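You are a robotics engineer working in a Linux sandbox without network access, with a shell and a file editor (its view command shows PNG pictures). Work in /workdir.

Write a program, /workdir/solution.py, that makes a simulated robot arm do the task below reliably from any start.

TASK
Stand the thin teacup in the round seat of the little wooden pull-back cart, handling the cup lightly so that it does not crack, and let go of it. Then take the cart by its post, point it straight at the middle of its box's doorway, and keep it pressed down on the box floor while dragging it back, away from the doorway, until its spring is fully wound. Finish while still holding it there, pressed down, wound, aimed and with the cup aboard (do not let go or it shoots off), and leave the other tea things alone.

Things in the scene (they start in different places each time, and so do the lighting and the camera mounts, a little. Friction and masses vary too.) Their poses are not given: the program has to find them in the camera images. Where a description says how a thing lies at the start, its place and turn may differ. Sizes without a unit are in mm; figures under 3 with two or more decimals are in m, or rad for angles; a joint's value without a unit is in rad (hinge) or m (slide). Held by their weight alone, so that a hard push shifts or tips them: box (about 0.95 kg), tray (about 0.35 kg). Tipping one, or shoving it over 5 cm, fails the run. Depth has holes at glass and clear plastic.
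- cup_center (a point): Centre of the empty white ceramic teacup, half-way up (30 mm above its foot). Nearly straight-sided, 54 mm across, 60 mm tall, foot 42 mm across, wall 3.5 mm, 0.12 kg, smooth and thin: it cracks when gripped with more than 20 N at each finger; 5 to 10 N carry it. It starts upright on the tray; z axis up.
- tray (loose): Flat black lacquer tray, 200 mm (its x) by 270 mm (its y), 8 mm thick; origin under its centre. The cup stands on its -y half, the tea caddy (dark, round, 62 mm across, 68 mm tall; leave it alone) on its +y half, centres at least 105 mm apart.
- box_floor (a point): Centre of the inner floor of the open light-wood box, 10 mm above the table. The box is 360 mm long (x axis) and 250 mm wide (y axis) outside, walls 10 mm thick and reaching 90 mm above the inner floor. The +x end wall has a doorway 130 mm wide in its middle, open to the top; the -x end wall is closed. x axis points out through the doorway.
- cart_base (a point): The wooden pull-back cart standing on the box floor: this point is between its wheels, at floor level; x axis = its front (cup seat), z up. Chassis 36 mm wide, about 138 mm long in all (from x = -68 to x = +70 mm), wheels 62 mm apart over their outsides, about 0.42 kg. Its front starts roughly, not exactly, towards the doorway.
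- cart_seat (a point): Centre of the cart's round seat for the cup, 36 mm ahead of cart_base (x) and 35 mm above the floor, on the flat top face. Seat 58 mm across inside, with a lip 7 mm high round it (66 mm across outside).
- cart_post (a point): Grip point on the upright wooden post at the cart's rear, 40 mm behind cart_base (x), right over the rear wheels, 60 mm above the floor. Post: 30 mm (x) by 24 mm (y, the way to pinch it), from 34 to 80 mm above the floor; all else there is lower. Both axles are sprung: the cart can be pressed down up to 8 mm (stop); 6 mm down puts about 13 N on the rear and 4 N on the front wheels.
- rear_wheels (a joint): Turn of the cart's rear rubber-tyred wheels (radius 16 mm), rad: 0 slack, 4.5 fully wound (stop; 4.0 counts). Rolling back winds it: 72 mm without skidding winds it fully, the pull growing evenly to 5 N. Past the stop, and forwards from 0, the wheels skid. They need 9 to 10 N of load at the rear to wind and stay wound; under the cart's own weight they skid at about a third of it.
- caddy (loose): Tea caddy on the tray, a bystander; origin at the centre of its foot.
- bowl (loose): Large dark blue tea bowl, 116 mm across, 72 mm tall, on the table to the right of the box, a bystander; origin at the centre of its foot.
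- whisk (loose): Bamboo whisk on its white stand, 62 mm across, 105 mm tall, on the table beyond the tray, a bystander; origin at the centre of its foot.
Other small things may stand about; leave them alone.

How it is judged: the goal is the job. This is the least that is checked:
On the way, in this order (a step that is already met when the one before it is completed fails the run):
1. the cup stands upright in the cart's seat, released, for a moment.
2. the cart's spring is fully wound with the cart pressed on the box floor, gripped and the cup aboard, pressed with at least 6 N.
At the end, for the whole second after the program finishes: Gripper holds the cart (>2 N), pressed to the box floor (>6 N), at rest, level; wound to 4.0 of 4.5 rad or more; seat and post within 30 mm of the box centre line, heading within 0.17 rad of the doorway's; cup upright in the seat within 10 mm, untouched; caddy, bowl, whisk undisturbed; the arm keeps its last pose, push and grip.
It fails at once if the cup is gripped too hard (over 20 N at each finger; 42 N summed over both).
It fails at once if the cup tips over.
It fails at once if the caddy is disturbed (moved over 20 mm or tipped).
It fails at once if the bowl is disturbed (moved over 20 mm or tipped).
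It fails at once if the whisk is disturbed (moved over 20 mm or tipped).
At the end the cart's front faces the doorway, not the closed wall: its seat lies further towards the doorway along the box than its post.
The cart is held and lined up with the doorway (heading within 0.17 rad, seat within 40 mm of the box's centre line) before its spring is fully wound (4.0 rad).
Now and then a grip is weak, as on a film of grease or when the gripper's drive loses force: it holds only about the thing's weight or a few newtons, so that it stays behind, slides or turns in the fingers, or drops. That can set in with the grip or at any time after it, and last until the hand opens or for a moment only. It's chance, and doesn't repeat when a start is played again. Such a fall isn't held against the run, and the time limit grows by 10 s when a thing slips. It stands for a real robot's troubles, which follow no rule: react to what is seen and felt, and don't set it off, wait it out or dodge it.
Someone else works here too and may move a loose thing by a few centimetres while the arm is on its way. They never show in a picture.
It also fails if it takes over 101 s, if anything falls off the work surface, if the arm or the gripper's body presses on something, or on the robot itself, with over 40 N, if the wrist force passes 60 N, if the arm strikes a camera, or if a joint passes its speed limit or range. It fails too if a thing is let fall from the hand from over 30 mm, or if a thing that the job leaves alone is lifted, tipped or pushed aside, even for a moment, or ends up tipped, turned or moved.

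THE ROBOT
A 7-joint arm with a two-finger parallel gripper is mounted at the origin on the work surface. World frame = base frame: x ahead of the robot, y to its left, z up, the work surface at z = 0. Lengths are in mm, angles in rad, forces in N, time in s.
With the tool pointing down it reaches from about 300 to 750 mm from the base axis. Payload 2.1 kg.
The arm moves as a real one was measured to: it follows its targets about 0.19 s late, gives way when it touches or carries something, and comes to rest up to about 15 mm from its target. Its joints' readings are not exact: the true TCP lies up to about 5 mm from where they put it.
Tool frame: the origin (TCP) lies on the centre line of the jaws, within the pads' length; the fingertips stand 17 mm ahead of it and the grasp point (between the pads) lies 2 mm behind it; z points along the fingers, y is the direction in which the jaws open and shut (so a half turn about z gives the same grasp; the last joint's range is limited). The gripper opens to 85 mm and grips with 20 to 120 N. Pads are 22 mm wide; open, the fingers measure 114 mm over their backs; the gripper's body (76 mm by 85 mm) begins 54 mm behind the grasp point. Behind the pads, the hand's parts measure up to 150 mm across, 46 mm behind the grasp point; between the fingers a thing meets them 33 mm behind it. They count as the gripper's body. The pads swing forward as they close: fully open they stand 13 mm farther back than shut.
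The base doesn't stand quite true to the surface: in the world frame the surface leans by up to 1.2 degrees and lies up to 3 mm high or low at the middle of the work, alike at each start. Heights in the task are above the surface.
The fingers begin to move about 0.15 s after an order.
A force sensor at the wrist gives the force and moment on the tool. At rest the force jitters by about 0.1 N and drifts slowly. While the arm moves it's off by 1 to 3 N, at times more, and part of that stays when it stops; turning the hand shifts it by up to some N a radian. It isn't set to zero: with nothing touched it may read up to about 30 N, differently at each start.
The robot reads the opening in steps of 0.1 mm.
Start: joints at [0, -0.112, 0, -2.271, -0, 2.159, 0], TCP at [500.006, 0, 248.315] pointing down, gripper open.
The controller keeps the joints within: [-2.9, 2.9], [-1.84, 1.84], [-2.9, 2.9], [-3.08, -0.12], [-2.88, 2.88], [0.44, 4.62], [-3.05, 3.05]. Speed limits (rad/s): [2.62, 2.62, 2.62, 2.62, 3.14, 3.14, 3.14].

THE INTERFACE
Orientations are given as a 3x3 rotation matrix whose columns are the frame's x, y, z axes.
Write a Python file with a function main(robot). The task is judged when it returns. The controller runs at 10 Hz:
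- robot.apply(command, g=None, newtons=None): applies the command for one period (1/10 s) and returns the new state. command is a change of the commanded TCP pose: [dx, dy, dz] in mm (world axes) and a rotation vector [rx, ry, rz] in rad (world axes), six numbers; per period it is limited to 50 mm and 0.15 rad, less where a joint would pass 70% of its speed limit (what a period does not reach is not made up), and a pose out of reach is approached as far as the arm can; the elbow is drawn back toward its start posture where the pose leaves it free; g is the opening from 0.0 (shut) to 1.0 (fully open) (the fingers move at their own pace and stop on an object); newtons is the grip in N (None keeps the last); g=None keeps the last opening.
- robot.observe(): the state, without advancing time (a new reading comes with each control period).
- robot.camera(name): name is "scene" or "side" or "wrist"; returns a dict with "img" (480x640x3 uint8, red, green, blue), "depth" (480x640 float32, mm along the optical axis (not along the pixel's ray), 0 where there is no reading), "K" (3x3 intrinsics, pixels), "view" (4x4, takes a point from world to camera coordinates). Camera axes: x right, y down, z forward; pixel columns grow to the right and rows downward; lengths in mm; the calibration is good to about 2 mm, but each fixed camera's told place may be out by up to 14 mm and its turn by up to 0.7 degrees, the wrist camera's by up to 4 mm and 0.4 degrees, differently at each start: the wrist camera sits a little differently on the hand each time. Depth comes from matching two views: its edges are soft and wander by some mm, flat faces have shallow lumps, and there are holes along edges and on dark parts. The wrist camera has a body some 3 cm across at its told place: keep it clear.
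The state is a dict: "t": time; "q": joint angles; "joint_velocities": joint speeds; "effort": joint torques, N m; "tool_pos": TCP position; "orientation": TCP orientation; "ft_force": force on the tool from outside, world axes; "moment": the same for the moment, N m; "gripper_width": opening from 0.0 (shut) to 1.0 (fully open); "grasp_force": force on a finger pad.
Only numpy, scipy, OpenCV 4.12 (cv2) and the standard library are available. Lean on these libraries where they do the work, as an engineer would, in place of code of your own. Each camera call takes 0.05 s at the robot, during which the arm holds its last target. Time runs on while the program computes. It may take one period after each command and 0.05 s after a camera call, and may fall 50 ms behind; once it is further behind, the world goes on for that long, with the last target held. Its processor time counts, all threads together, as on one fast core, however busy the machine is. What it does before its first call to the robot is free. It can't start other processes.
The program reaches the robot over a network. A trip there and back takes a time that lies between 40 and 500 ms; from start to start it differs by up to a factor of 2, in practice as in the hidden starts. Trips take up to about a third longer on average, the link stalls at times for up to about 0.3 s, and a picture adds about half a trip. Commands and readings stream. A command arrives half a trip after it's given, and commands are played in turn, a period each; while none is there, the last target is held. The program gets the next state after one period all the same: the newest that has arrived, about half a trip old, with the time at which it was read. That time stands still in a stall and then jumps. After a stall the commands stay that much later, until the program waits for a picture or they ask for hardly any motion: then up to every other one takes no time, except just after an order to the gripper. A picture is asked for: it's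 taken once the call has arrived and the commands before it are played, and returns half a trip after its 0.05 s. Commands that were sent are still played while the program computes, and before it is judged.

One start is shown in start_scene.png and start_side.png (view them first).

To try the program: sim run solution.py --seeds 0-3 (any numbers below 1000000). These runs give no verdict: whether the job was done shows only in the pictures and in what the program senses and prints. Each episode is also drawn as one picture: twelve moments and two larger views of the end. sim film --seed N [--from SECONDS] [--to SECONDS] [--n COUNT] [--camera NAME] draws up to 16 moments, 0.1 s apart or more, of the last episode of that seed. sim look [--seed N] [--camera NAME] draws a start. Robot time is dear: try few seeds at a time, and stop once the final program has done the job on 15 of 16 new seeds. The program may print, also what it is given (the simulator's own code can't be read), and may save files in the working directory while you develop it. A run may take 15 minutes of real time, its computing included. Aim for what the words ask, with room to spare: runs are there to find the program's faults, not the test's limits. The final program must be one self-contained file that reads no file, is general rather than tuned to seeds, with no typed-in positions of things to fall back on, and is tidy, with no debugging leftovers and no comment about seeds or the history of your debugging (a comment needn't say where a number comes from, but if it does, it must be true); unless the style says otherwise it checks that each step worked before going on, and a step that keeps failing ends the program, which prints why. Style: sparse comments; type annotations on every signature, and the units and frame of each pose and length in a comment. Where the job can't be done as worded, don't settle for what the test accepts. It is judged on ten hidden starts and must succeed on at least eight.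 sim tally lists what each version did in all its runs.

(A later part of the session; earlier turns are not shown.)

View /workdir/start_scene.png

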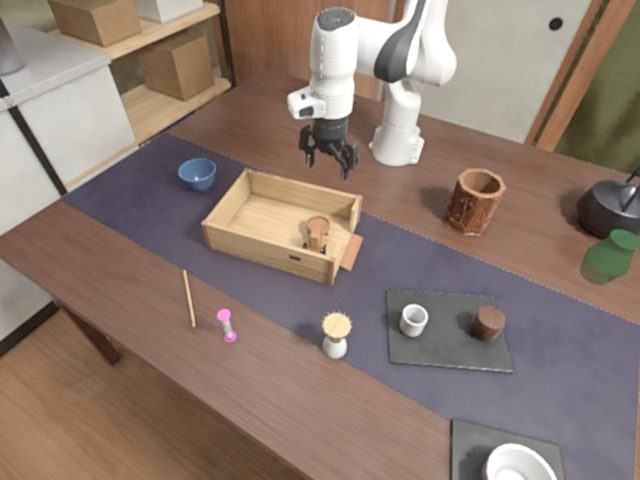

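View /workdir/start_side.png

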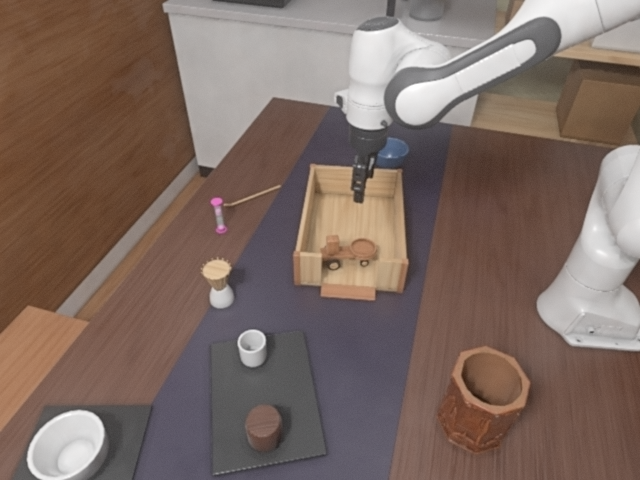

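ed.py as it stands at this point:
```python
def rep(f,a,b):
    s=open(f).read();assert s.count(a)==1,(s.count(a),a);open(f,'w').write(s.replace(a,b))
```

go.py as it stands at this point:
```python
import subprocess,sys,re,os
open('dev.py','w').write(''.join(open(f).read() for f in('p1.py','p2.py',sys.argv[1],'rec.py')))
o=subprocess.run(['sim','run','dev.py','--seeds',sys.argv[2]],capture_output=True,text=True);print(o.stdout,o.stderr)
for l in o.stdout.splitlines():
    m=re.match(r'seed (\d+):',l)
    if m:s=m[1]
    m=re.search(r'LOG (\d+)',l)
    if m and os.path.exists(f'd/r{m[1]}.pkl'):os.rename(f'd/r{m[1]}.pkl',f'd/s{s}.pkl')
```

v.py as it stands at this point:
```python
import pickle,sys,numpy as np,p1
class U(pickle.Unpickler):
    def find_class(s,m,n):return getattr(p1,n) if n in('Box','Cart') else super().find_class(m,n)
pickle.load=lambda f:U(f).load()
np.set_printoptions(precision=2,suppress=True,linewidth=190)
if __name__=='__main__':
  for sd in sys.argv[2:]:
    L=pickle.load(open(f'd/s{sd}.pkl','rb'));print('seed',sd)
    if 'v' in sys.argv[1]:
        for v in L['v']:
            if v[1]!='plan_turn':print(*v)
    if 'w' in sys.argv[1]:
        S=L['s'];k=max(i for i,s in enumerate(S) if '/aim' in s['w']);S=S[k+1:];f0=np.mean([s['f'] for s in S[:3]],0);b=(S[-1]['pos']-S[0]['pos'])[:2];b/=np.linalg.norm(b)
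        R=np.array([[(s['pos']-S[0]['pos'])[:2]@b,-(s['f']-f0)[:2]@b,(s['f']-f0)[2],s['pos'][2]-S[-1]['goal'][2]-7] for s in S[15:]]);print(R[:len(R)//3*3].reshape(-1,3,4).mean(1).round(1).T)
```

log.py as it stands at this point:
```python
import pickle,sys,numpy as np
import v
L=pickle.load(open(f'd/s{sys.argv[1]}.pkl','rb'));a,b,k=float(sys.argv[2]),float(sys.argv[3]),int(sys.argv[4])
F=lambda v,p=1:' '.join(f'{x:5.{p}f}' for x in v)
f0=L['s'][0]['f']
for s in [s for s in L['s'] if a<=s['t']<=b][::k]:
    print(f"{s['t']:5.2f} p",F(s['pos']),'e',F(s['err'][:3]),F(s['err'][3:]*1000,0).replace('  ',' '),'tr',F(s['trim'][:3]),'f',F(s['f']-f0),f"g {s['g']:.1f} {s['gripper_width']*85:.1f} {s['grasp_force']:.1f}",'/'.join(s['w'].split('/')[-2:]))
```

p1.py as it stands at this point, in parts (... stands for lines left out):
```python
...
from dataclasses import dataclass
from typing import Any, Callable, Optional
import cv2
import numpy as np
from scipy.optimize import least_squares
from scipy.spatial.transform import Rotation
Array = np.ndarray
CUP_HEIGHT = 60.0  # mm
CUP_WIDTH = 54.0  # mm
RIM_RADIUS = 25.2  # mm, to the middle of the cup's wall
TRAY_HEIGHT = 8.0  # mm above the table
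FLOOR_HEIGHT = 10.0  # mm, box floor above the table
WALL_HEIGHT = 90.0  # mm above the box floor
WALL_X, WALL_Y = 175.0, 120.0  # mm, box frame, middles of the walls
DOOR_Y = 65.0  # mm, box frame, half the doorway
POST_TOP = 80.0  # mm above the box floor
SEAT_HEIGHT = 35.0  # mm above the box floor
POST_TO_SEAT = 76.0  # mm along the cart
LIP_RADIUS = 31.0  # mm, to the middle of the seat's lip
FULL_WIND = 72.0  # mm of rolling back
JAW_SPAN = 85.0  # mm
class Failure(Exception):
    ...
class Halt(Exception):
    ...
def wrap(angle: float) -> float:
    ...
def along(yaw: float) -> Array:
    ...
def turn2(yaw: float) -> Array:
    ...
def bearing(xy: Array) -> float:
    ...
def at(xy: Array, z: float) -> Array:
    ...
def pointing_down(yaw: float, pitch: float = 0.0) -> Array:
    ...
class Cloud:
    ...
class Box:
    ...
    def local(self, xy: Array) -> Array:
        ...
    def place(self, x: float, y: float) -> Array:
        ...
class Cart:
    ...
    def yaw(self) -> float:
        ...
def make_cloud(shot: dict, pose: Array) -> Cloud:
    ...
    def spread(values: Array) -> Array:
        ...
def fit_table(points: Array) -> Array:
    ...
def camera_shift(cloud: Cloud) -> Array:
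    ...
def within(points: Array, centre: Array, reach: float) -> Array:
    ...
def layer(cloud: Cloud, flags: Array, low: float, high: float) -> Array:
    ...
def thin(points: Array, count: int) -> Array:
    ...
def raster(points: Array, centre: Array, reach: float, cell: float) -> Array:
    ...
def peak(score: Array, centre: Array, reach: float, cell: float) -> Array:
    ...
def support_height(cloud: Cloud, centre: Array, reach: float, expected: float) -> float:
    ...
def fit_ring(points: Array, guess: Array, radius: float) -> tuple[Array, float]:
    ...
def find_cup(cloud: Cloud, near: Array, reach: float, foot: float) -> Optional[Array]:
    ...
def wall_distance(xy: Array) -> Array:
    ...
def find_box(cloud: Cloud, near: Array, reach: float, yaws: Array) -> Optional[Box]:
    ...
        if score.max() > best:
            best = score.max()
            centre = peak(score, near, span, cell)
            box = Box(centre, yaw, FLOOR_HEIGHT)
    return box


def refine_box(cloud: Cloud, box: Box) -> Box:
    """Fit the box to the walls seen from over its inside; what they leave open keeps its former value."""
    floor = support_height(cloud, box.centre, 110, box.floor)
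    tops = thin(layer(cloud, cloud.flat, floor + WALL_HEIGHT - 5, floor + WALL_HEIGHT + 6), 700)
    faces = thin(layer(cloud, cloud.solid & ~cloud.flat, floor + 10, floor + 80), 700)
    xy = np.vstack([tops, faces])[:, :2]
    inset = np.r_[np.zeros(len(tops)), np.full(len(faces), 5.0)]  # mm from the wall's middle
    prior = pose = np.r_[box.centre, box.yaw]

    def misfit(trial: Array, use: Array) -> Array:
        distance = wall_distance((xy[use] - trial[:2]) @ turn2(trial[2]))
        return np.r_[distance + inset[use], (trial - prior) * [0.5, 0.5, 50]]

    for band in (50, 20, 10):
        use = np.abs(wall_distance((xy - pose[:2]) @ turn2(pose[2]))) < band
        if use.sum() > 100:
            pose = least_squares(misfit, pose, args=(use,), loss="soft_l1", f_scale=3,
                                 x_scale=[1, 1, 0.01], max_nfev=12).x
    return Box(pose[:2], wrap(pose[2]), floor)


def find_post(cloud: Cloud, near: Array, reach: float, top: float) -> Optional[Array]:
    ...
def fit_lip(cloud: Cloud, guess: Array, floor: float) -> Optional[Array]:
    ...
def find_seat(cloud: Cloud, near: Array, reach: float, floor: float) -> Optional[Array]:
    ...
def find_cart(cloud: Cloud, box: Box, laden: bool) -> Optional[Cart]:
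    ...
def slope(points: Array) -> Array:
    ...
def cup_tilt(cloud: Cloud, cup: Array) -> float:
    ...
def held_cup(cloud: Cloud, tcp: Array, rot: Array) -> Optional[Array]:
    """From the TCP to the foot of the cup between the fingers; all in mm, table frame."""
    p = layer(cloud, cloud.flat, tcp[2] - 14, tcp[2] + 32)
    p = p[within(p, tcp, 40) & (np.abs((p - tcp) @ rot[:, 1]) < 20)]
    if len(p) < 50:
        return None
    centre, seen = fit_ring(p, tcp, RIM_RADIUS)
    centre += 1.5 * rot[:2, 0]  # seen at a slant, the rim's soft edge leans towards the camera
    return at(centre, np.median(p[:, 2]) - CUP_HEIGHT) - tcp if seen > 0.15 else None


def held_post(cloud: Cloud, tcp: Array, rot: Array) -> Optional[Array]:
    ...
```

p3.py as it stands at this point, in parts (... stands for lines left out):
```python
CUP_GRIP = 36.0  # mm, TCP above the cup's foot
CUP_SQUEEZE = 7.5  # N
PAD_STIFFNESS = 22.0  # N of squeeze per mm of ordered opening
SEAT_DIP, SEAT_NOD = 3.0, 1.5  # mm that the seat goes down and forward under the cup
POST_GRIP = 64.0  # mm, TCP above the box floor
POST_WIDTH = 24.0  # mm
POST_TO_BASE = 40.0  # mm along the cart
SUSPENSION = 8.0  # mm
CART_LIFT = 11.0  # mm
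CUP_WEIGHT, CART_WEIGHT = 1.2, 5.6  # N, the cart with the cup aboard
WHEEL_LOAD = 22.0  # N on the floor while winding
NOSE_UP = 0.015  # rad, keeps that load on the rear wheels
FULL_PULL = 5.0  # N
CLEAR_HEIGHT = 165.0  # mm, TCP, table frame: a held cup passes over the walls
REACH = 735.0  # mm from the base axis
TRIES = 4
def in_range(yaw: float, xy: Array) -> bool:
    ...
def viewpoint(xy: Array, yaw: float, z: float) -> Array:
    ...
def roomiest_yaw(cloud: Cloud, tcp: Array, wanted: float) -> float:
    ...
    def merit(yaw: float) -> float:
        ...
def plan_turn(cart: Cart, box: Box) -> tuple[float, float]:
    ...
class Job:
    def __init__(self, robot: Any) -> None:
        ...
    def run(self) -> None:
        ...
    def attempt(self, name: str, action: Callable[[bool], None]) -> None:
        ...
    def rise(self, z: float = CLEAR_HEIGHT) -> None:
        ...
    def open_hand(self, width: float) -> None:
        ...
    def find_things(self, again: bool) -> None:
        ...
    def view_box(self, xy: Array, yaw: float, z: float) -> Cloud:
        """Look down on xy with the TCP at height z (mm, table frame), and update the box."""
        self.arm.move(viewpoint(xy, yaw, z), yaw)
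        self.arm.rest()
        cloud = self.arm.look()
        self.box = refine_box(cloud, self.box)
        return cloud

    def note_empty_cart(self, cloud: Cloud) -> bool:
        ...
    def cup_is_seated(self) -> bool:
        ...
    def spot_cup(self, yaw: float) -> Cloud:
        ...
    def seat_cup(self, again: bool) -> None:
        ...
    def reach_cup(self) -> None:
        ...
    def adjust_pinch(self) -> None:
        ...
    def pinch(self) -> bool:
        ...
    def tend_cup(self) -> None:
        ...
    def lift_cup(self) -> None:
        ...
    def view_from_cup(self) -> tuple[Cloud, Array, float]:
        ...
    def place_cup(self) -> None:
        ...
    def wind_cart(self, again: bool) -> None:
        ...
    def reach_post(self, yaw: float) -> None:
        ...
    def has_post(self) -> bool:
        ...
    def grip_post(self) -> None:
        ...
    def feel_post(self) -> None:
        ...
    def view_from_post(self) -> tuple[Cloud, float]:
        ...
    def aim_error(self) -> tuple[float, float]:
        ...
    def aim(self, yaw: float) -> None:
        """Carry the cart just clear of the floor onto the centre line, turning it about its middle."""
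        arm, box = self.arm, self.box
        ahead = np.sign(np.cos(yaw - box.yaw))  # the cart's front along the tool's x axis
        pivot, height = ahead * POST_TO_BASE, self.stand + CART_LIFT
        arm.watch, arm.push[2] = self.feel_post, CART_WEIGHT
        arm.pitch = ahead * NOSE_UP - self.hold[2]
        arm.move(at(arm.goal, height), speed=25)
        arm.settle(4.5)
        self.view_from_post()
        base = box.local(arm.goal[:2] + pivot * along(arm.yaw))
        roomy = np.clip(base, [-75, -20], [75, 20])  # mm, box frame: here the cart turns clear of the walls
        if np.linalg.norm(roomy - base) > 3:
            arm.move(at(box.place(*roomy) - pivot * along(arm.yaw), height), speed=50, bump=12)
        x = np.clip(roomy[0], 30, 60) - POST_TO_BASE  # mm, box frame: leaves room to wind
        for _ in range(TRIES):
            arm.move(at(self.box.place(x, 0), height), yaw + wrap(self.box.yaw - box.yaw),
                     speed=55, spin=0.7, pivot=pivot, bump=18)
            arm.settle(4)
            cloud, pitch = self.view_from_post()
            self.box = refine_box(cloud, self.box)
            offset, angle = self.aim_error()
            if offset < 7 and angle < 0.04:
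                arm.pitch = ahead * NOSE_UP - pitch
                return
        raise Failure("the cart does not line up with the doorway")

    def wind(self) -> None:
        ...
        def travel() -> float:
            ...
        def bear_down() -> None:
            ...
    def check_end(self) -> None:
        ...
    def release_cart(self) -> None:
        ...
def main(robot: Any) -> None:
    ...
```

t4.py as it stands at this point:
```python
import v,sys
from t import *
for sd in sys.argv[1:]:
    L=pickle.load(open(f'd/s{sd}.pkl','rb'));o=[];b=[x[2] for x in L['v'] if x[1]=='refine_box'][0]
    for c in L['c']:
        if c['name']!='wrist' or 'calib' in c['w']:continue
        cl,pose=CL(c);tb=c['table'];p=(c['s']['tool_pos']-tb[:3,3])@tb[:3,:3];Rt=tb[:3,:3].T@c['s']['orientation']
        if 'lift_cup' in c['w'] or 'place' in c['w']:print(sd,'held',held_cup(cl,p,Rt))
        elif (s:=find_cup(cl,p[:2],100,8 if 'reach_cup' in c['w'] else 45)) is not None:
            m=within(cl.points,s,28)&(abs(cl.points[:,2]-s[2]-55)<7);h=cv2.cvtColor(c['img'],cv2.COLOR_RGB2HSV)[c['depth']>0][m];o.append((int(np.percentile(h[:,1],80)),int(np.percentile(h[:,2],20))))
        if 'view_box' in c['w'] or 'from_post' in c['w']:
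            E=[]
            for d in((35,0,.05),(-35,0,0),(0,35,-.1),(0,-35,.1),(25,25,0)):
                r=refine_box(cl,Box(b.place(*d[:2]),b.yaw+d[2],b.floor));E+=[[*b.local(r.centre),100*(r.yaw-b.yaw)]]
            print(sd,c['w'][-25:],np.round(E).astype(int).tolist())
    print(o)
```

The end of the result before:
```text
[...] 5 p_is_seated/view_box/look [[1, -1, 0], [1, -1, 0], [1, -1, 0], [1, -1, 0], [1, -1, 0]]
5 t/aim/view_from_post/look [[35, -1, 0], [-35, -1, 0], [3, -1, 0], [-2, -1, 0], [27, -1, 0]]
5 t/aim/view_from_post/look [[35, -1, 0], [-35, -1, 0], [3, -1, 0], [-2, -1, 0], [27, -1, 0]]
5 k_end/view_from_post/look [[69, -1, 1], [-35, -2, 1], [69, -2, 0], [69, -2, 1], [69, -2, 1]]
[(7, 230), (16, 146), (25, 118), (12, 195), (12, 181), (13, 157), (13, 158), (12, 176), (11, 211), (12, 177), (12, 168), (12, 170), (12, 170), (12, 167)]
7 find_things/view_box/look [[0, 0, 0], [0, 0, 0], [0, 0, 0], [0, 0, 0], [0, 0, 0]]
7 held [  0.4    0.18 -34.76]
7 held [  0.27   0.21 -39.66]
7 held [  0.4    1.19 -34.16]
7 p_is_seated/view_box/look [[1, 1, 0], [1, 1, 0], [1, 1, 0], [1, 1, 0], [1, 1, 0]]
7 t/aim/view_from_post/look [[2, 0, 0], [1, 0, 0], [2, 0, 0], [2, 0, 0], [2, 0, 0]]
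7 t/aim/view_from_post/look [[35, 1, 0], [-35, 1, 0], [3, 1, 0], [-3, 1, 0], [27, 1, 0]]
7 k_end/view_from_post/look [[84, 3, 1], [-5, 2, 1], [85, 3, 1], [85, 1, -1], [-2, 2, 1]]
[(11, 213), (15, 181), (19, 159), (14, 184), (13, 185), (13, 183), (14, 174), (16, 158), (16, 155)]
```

```bash
cd /workdir; python3 - <<'E'
from ed import rep
rep('p1.py','''    p = p[within(p, tcp, 40) & (np.abs((p - tcp) @ rot[:, 1]) < 20)]''','''    x, y, _ = ((p - tcp) @ rot).T
    p = p[(x > -42) & (x < 0) & (np.abs(y) < 20)]  # the rim's near side, clear of the pads''')
rep('p1.py','def refine_box(cloud: Cloud, box: Box) -> Box:','def refine_box(cloud: Cloud, box: Box, doubt: float = 18.0) -> Box:')
rep('p1.py','''    """Fit the box to the walls seen from over its inside; what they leave open keeps its former value."""''','''    """Fit the box, known to within doubt (mm), to its walls as seen from over its inside.

    What the walls in view leave open keeps its former value.
    """''')
rep('p1.py','layer(cloud, cloud.flat, floor + WALL_HEIGHT - 5,','layer(cloud, cloud.flat, floor + WALL_HEIGHT - 4,')
rep('p1.py','for band in (50, 20, 10):','for band in (np.where(inset > 0, 18, doubt), 18, 10):')
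rep('p3.py','''        self.box = refine_box(cloud, self.box)
        return cloud''','''        self.box = refine_box(cloud, self.box, doubt=55)
        return cloud''')
rep('t4.py','b.yaw+d[2],b.floor))','b.yaw+d[2],b.floor),55) if "view_box" in c["w"] else refine_box(cl,Box(b.place(d[0]/3,d[1]/3),b.yaw+d[2]/2,b.floor))')
E
python3 t4.py 4 5 6 7 | grep -v '^\['
```

```text
4 find_things/view_box/look [[0, 0, 0], [0, 0, 0], [0, 0, 0], [0, 0, 0], [0, 0, 0]]
4 held [  0.5   -0.82 -36.21]
4 held [ -0.84  -0.65 -36.2 ]
4 held [ -0.8    0.27 -36.6 ]
4 p_is_seated/view_box/look [[35, 1, 0], [0, 1, 0], [0, 1, 0], [0, 1, 0], [28, 1, 0]]
4 t/aim/view_from_post/look [[12, 1, 0], [-12, 1, 0], [1, 1, 0], [-1, 1, 0], [9, 1, 0]]
4 t/aim/view_from_post/look [[12, 0, 1], [-12, 0, 0], [1, 0, 0], [-1, 0, 1], [9, 0, 0]]
4 k_end/view_from_post/look [[12, 1, 1], [-6, 1, 1], [1, 0, 1], [-1, 1, 1], [9, 1, 1]]
5 find_things/view_box/look [[0, 0, 0], [0, 0, 0], [0, 0, 0], [0, 0, 0], [0, 0, 0]]
5 held [  3.19  -1.23 -37.06]
5 held [  0.9    2.99 -37.14]
5 held [  0.85   2.99 -37.18]
5 p_is_seated/view_box/look [[1, -1, 0], [1, -1, 0], [1, -1, 0], [1, -1, 0], [1, -1, 0]]
5 t/aim/view_from_post/look [[12, -1, 1], [-12, -1, 1], [1, -1, 1], [-1, -1, 1], [9, -1, 1]]
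5 t/aim/view_from_post/look [[12, -1, 0], [-12, -1, 0], [1, -1, 0], [0, -1, 0], [9, -1, 0]]
5 p_is_seated/view_box/look [[1, -1, 0], [-26, -1, 0], [1, -1, 0], [1, -1, 0], [1, -1, 0]]
5 t/aim/view_from_post/look [[12, -1, 0], [-12, -1, 0], [1, -1, 0], [0, -1, 0], [9, -1, 0]]
5 t/aim/view_from_post/look [[12, -1, 0], [-12, -1, 0], [1, -1, 0], [0, -1, 0], [9, -1, 0]]
5 k_end/view_from_post/look [[12, -2, 1], [-12, -2, 1], [1, -2, 1], [0, -2, 1], [9, -2, 1]]
6 find_things/view_box/look [[0, 0, 0], [0, 0, 0], [0, 0, 0], [0, 0, 0], [0, 0, 0]]
6 held [  0.48  -0.45 -36.43]
6 held [ -0.1   -0.91 -36.12]
6 held [  0.09  -1.03 -36.28]
6 p_is_seated/view_box/look [[35, 0, 0], [-26, 0, 0], [1, 0, 0], [1, 0, 0], [1, 0, 0]]
6 t/aim/view_from_post/look [[12, 0, 0], [-12, 0, 0], [0, 0, 0], [0, 0, 0], [8, 0, 0]]
6 t/aim/view_from_post/look [[12, 0, 0], [-12, -1, 0], [0, 0, 0], [0, -1, 0], [8, 0, 0]]
6 k_end/view_from_post/look [[12, 0, 1], [-7, 0, 1], [-5, 0, 1], [-5, 0, 1], [9, 0, 1]]
7 find_things/view_box/look [[0, 0, 0], [0, 0, 0], [0, 0, 0], [0, 0, 0], [0, 0, 0]]
7 held [  1.37   0.31 -33.59]
7 held [  1.02   0.67 -33.9 ]
7 held [  1.25   1.83 -33.22]
7 p_is_seated/view_box/look [[1, 1, 0], [1, 1, 0], [1, 1, 0], [1, 1, 0], [1, 1, 0]]
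7 t/aim/view_from_post/look [[2, 0, 0], [2, 0, 0], [2, 0, 0], [1, 0, 0], [2, 0, -1]]
7 t/aim/view_from_post/look [[12, 1, 0], [-12, 1, 0], [1, 1, 0], [-1, 1, 0], [9, 1, 0]]
7 k_end/view_from_post/look [[-2, 2, 1], [-5, 2, 1], [-2, 2, 1], [-3, 2, 1], [-3, 2, 1]]
```

```bash
cd /workdir; python3 - <<'E'
from ed import rep
rep('p1.py','''    centre += 1.5 * rot[:2, 0]  # seen at a slant, the rim's soft edge leans towards the camera
    return at(centre, np.median(p[:, 2]) - CUP_HEIGHT) - tcp if seen > 0.15 else None''','''    offset = (centre - tcp[:2]) @ rot[:2, 0] + 1.5  # seen at a slant, the rim seems nearer to the camera
    return at(offset * rot[:, 0], np.median(p[:, 2]) - CUP_HEIGHT - tcp[2]) if seen > 0.15 else None''')
E
rm d/p*.pkl d/s[0238].pkl; python3 go.py p3.py 10-17 | grep -v drawn
```

```text
seed 10: ran (57.05 s, 0.17 s of it while the program computed)
  peaks (forces smoothed over 0.04 s; joint_speed as a share of its limit): {'wrist_N': 19.1, 'joint_speed': 0.31}
  printed:
    55.4 s, done: 80 mm back, pull 7.9 N, wheel load 22.3 N
    LOG 314998 cupmax 6.2 turn [[-1.22 -1.7 ]] tilt [0.02] dist [75.28 75.82]
seed 11: ran (53.25 s, 0.23 s of it while the program computed)
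  peaks (forces smoothed over 0.04 s; joint_speed as a share of its limit): {'wrist_N': 19.51, 'joint_speed': 0.33}
  printed:
    51.7 s, done: 91 mm back, pull 9.4 N, wheel load 21.8 N
    LOG 315479 cupmax 10.1 turn [[-0.06  1.37]] tilt [0.03] dist [75.25 73.6 ]
seed 12: ran (55.03 s, 0.17 s of it while the program computed)
  peaks (forces smoothed over 0.04 s; joint_speed as a share of its limit): {'wrist_N': 18.06, 'joint_speed': 0.28}
  printed:
    53.4 s, done: 80 mm back, pull 7.9 N, wheel load 21.6 N
    LOG 347043 cupmax 7.4 turn [[-0.26 -1.7 ]] tilt [0.02] dist [74.5  78.54]
seed 13: ran (47.73 s, 0.17 s of it while the program computed)
  peaks (forces smoothed over 0.04 s; joint_speed as a share of its limit): {'wrist_N': 20.2, 'joint_speed': 0.34}
  printed:
    46.2 s, done: 77 mm back, pull 9.5 N, wheel load 22.3 N
    LOG 278005 cupmax 10.7 turn [[-1.41 -1.66]] tilt [0.06] dist [73.56 78.04]
seed 14: ran (55.75 s, 0.2 s of it while the program computed)
  peaks (forces smoothed over 0.04 s; joint_speed as a share of its limit): {'wrist_N': 17.78, 'joint_speed': 0.32}
  printed:
    36.9 s, winding the cart: the grip on the post gave way
    54.1 s, done: 82 mm back, pull 7.3 N, wheel load 21.8 N
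    LOG 317712 cupmax 6.4 turn [[-1.23 -1.39]] tilt [0.04 0.03] dist [74.34 77.21 77.77]
seed 15: ran (44.88 s, 0.17 s of it while the program computed)
  peaks (forces smoothed over 0.04 s; joint_speed as a share of its limit): {'wrist_N': 19.87, 'joint_speed': 0.41}
  printed:
    43.3 s, done: 83 mm back, pull 6.5 N, wheel load 19.8 N
    LOG 293672 cupmax 6.7 turn [[-1.6  -1.76]] tilt [0.03] dist [75.17 77.99]
seed 16: ran (57.03 s, 0.17 s of it while the program computed)
  peaks (forces smoothed over 0.04 s; joint_speed as a share of its limit): {'wrist_N': 19.18, 'joint_speed': 0.36}
  printed:
    38.1 s, winding the cart: the post slipped in the fingers
    55.5 s, done: 79 mm back, pull 8.7 N, wheel load 22.2 N
    LOG 307896 cupmax 6.9 turn [[-1.63 -1.62]] tilt [0.03 0.03] dist [74.41 76.3  78.26]
seed 17: ran (45.26 s, 0.17 s of it while the program computed)
  peaks (forces smoothed over 0.04 s; joint_speed as a share of its limit): {'wrist_N': 18.45, 'joint_speed': 0.37}
  printed:
    43.7 s, done: 79 mm back, pull 7.5 N, wheel load 21.9 N
    LOG 282803 cupmax 10.8 turn [[-1.5  -1.62]] tilt [0.03] dist [76.07 77.98]
8 run
```

```bash
cd /workdir; python3 v.py w 10 11 12 13 14 15 16 17; python3 v.py v 11 15 16 | grep -E 'seed|held|find_cup'; python3 log.py 10 8 40 8| sed 's/ e .* f / f /'; ls pics | tail -12; cat > end.py <<'E'
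import cv2,glob,sys,os,numpy as np
I=[cv2.resize(cv2.imread(max(glob.glob(f'pics/film_*_{s}.png'),key=os.path.getmtime))[675:],None,fx=.8,fy=.8,interpolation=3) for s in sys.argv[1:]]
cv2.imwrite('m.png',np.vstack([np.hstack(I[i:i+2]) for i in range(0,len(I),2)]))
E
python3 end.py 10 11 12 13 14 15 16 17
```

View /workdir/m.png

```text
seed 10
[[-0.4 -0.5 -0.6 -0.5 -0.5 -0.5  0.3  5.6 10.3 21.3 30.9 44.5 54.6 64.8 73.4 76.6 79.4]
 [-0.1 -0.4 -0.3 -0.6 -0.6 -0.6  0.4  1.4  1.6  2.6  3.3  4.4  5.   5.7  7.2  7.7  7.9]
 [ 6.1 11.  16.9 18.  18.  18.1 18.7 20.3 20.4 21.3 21.1 21.6 21.9 22.1 22.3 22.5 22.7]
 [-1.2 -2.8 -6.1 -6.7 -6.7 -6.9 -7.1 -7.8 -7.8 -8.3 -8.4 -8.5 -8.5 -8.6 -8.6 -8.6 -8.6]]
seed 11
[[ 0.4  0.3  0.3  0.3  0.3  1.3  6.3 12.5 21.7 32.2 45.  57.2 66.9 72.9 73.4 73.5 73.6 76.1 86.3 90.8 90.8]
 [ 0.4  0.5  0.6  0.4  0.6  1.3  2.2  2.8  3.7  4.3  5.2  6.   6.5  8.1 10.1 10.7 10.8 10.   9.5  9.4  9.4]
 [ 9.7 16.7 19.5 20.  20.5 20.  20.6 20.7 20.8 21.  21.  20.9 22.  22.2 22.4 22.6 22.4 21.8 21.8 21.9 21.8]
 [-2.1 -5.6 -7.2 -7.3 -7.3 -7.3 -7.3 -7.4 -7.5 -7.6 -7.7 -7.8 -7.8 -8.  -8.1 -8.1 -8.1 -8.  -7.9 -8.  -8. ]]
seed 12
[[-0.8 -0.7 -0.6 -0.6 -0.5 -0.3  0.8  6.9 15.2 25.2 36.4 49.3 61.4 71.  74.7 78.4 79.7]
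 [-0.3 -0.2 -0.4 -0.4 -0.3  0.2  1.5  2.   2.6  3.7  4.3  5.   5.9  6.7  8.1  7.8  7.9]
 [ 6.9 14.3 19.5 19.9 19.9 20.  19.9 20.1 20.6 20.9 21.5 21.4 21.5 21.8 21.8 21.6 21.7]
 [-1.7 -5.  -7.7 -7.9 -7.9 -7.9 -7.9 -8.1 -8.5 -8.7 -8.8 -9.  -9.  -9.1 -9.1 -9.1 -9.2]]
seed 13
[[ 0.2  0.1  0.1  0.1  0.1  0.2  2.   8.7 17.9 28.1 39.7 51.3 62.3 71.2 73.9 75.  76.6 76.7]
 [-0.2 -0.   0.2  0.1  0.1  0.8  1.4  1.9  2.9  3.3  4.3  4.8  5.4  6.7  9.1  9.2  9.4  9.3]
 [ 9.5 16.3 18.3 18.3 18.3 18.6 19.7 20.2 20.8 20.7 21.4 21.8 22.3 22.2 22.4 22.5 22.4 22.4]
 [-2.9 -6.1 -7.1 -7.1 -7.1 -7.3 -7.7 -8.  -8.3 -8.4 -8.5 -8.5 -8.4 -8.4 -8.4 -8.4 -8.4 -8.4]]
seed 14
[[-1.1 -1.2 -1.3 -1.3 -1.3 -0.4  4.6 12.2 21.6 32.3 43.8 55.9 65.5 72.8 77.8 80.3 80.5]
 [-0.2  0.2  0.1  0.   0.1  1.1  1.4  2.3  3.3  3.5  4.3  5.4  5.7  6.8  6.9  7.2  7.3]
 [ 9.9 16.4 19.7 19.7 19.7 20.1 20.3 20.7 20.6 21.1 20.7 21.6 22.4 22.2 22.1 21.9 21.9]
 [-2.1 -5.3 -7.1 -7.1 -7.1 -7.3 -7.5 -7.7 -7.8 -7.9 -8.1 -8.3 -8.4 -8.4 -8.4 -8.4 -8.4]]
seed 15
[[ 0.2  0.3  0.3  0.3  0.4  1.5  6.5 13.4 23.4 34.2 46.8 58.7 68.8 75.7 80.5 83.2 83.4]
 [-0.8 -0.5 -0.7 -0.6 -0.3  0.8  1.3  2.   2.9  3.5  4.6  5.   6.1  6.8  6.8  6.5  6.6]
 [ 7.7 13.7 19.2 19.5 19.5 19.7 20.6 23.2 24.1 23.  22.6 20.8 21.2 19.9 19.1 18.8 19.1]
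 [-1.3 -4.2 -7.2 -7.3 -7.3 -7.4 -7.9 -8.4 -8.5 -8.5 -8.5 -8.5 -8.5 -8.  -7.6 -7.5 -7.5]]
seed 16
[[-0.  -0.  -0.  -0.  -0.  -0.   1.8  8.5 16.5 27.8 40.  52.1 62.7 71.2 73.9 77.4 78.8 78.7]
 [-0.4 -0.3 -0.4 -0.5 -0.7 -0.3  1.3  2.2  2.8  3.6  4.5  5.4  6.2  7.1  8.8  8.8  8.6  8.6]
 [10.4 17.3 19.4 19.4 19.3 19.5 19.8 20.5 20.9 21.  20.6 21.4 21.9 21.6 21.8 22.  22.2 22.2]
 [-2.8 -6.3 -7.3 -7.3 -7.3 -7.3 -7.5 -7.8 -8.1 -8.1 -8.  -8.3 -8.3 -8.3 -8.3 -8.3 -8.3 -8.4]]
seed 17
[[ 0.2  0.1  0.2  0.2  0.2  0.5  3.3 10.3 20.  31.3 42.9 53.1 64.  72.1 75.6 78.6 79.1]
 [-0.3 -0.3  0.  -0.1  0.   0.9  1.3  1.7  2.6  3.8  4.3  5.2  6.1  7.3  7.7  7.5  7.2]
 [ 9.4 16.6 20.  20.1 20.  20.2 20.1 20.6 20.9 21.1 21.5 21.9 21.8 21.9 22.1 21.9 21.8]
 [-0.8 -4.7 -6.4 -6.4 -6.4 -6.4 -6.5 -6.8 -7.  -7.1 -7.2 -7.2 -7.2 -7.2 -7.2 -7.2 -7.2]]
seed 11
0.0 find_cup [548.71 217.28  -3.55]
6.5 find_cup [555.99 226.42   4.83]
8.2 find_cup [554.71 227.87   5.16]
11.5 find_cup [553.97 228.1    5.13]
20.0 held_cup [  2.11  -0.03 -36.1 ]
25.5 held_cup [  1.94  -0.09 -36.13]
28.8 held_cup [  2.27  -0.09 -36.  ]
33.5 find_cup [ 582.07 -206.1    39.97]
33.5 find_cup [ 582.07 -206.1    39.97]
38.5 held_post [ 0.29 14.75 -0.03]
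39.9 held_post [ 0.11 14.79 -0.03]
43.1 held_post [ 0.14 14.72 -0.01]
51.2 held_post [ 0.18 14.8  -0.01]
51.2 find_cup None
51.2 find_cup [ 553.06 -214.22   31.17]
seed 15
0.0 find_cup [503.34 338.81  -1.43]
6.6 find_cup [510.58 332.99   8.12]
8.5 find_cup [510.15 335.33   9.14]
12.3 find_cup [509.66 336.37   9.5 ]
16.5 held_cup [  2.13  -2.27 -36.06]
20.7 held_cup [ -0.23  -3.19 -36.06]
23.1 held_cup [ -0.24  -3.22 -36.24]
27.9 find_cup [558.06  23.72  39.63]
27.9 find_cup [558.06  23.72  39.63]
33.0 held_post [-1.2  15.64  0.04]
34.6 held_post [-1.67 15.58  0.05]
36.1 held_post [-1.56 15.58  0.05]
43.2 held_post [-1.08 15.78  0.03]
43.2 find_cup [547.66 -58.8   37.61]
seed 16
0.0 find_cup [523.52 403.31  -0.58]
6.1 find_cup [526.77 390.84   6.33]
8.2 find_cup [525.57 392.43   6.89]
11.1 find_cup [525.07 393.33   6.83]
16.4 held_cup [  2.25  -2.97 -37.26]
20.6 held_cup [  3.23  -1.55 -37.27]
22.9 held_cup [  3.04  -1.44 -37.31]
27.5 find_cup [440.71  26.97  40.07]
27.5 find_cup [440.71  26.97  40.07]
32.4 held_post [-0.68 15.21  0.04]
33.8 held_post [-0.05 15.26  0.04]
36.6 held_post [-0.62  8.62  0.18]
40.5 find_cup [495.05  66.79  39.63]
40.5 find_cup [495.05  66.79  39.63]
45.6 held_post [-1.01 15.43  0.05]
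47.0 held_post [-0.94 15.41  0.05]
48.2 held_post [-0.57 15.45  0.04]
55.4 held_post [-0.7  15.52  0.03]
55.4 find_cup [489.62  -6.93  36.62]
 8.10 p 535.5 420.5 163.5 f  -0.5   0.1   0.0 g 85.0 85.0 0.0 rest/wait
 9.63 p 523.2 420.0 148.7 f   0.3   1.0   0.9 g 85.0 85.0 0.0 reach_cup/move
10.38 p 480.1 418.6  92.8 f   0.3   0.0  -0.1 g 85.0 85.0 0.0 rest/wait
11.94 p 477.1 420.0  99.4 f  -0.1   0.0  -0.2 g 85.0 85.0 0.0 reach_cup/move
12.72 p 474.7 418.4  63.2 f  -0.1  -0.0  -0.3 g 85.0 85.0 0.0 rest/wait
13.52 p 474.1 418.2  47.3 f  -0.2   0.1   0.2 g 85.0 85.0 0.0 rest/wait
14.33 p 478.5 423.5  46.3 f  -0.4   0.5   0.2 g 85.0 85.0 0.0 rest/wait
15.73 p 478.8 424.3  43.9 f  -0.3   0.1  -0.2 g 85.0 85.0 0.0 rest/wait
16.54 p 477.6 425.6  43.8 f  -0.4   0.2   0.3 g 85.0 85.0 0.0 rest/wait
17.35 p 473.9 424.5  42.5 f  -0.4  -0.1   0.1 g 85.0 85.0 0.0 rest/wait
18.77 p 473.4 422.0  44.7 f  -0.4  -0.1  -0.3 g 55.5 69.4 0.0 pinch/wait
19.52 p 473.5 422.0  44.8 f  -0.5   0.2  -0.1 g 54.6 55.1 0.2 lift_cup/pinch
20.38 p 473.5 421.9  44.9 f  -0.5   0.1  -0.2 g 54.2 54.6 0.7 lift_cup/pinch
21.20 p 473.5 421.9  45.0 f  -0.7   0.1  -0.1 g 54.2 54.3 6.2 lift_cup/move
21.96 p 473.8 421.0  50.6 f  -0.2  -0.8  -1.4 g 54.2 54.3 6.2 rest/wait
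23.38 p 473.7 420.7  62.9 f  -0.2   0.1  -1.3 g 54.2 54.3 6.2 rise/move
24.18 p 473.5 420.0 137.6 f   0.0   0.4  -1.5 g 54.2 54.3 6.2 place_cup/move
24.98 p 480.3 401.0 161.9 f  -0.2   0.9  -1.2 g 54.2 54.3 6.2 place_cup/move
25.78 p 505.0 245.7 162.7 f   0.4  -0.7  -0.5 g 54.2 54.3 6.2 place_cup/move
26.59 p 527.3  22.6 164.9 f   1.0  -0.9  -2.5 g 54.2 54.3 6.2 place_cup/move
27.40 p 545.3 -137.0 165.9 f  -0.0   0.4  -3.0 g 54.2 54.3 6.2 rest/wait
28.20 p 551.1 -166.5 164.8 f  -0.4   0.1  -0.9 g 54.2 54.3 6.2 rest/wait
29.68 p 552.0 -165.1 164.2 f  -0.4  -0.0  -1.3 g 54.2 54.3 6.2 place_cup/move
30.52 p 504.5 -130.7 142.2 f  -0.4   0.4  -0.8 g 54.2 54.3 6.2 place_cup/move
31.36 p 500.5 -132.2  96.9 f  -0.2   0.3  -1.7 g 54.2 54.3 6.2 rest/wait
32.80 p 501.4 -131.6  96.7 f  -0.3   0.0  -1.2 g 54.2 54.3 6.2 place_cup/move
33.60 p 501.7 -129.4  76.5 f  -0.2  -0.0  -0.5 g 54.2 54.3 6.2 rest/wait
34.42 p 502.0 -129.2  76.3 f   0.2  -0.2   0.0 g 70.0 70.0 0.0 open_hand/wait
35.23 p 501.7 -128.7  81.3 f  -0.4  -0.6  -0.5 g 70.0 70.0 0.0 view_box/move
35.99 p 506.4 -136.0 151.2 f  -0.1   0.8  -0.2 g 70.0 70.0 0.0 view_box/move
36.83 p 524.0 -185.8 211.7 f   0.3  -0.0   0.1 g 70.0 70.0 0.0 rest/wait
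38.27 p 523.8 -187.2 208.9 f  -0.2   0.1   0.5 g 48.0 50.9 0.0 reach_post/move
39.76 p 526.6 -202.2 129.6 f  -0.4   0.2   0.2 g 48.0 48.1 0.0 reach_post/move
film_6_0.png
film_6_4.png
film_7_8.png
look_1.png
look_2.png
look_3.png
look_4.png
look_5.png
look_6.png
look_7.png
look_8.png
look_9.png
```

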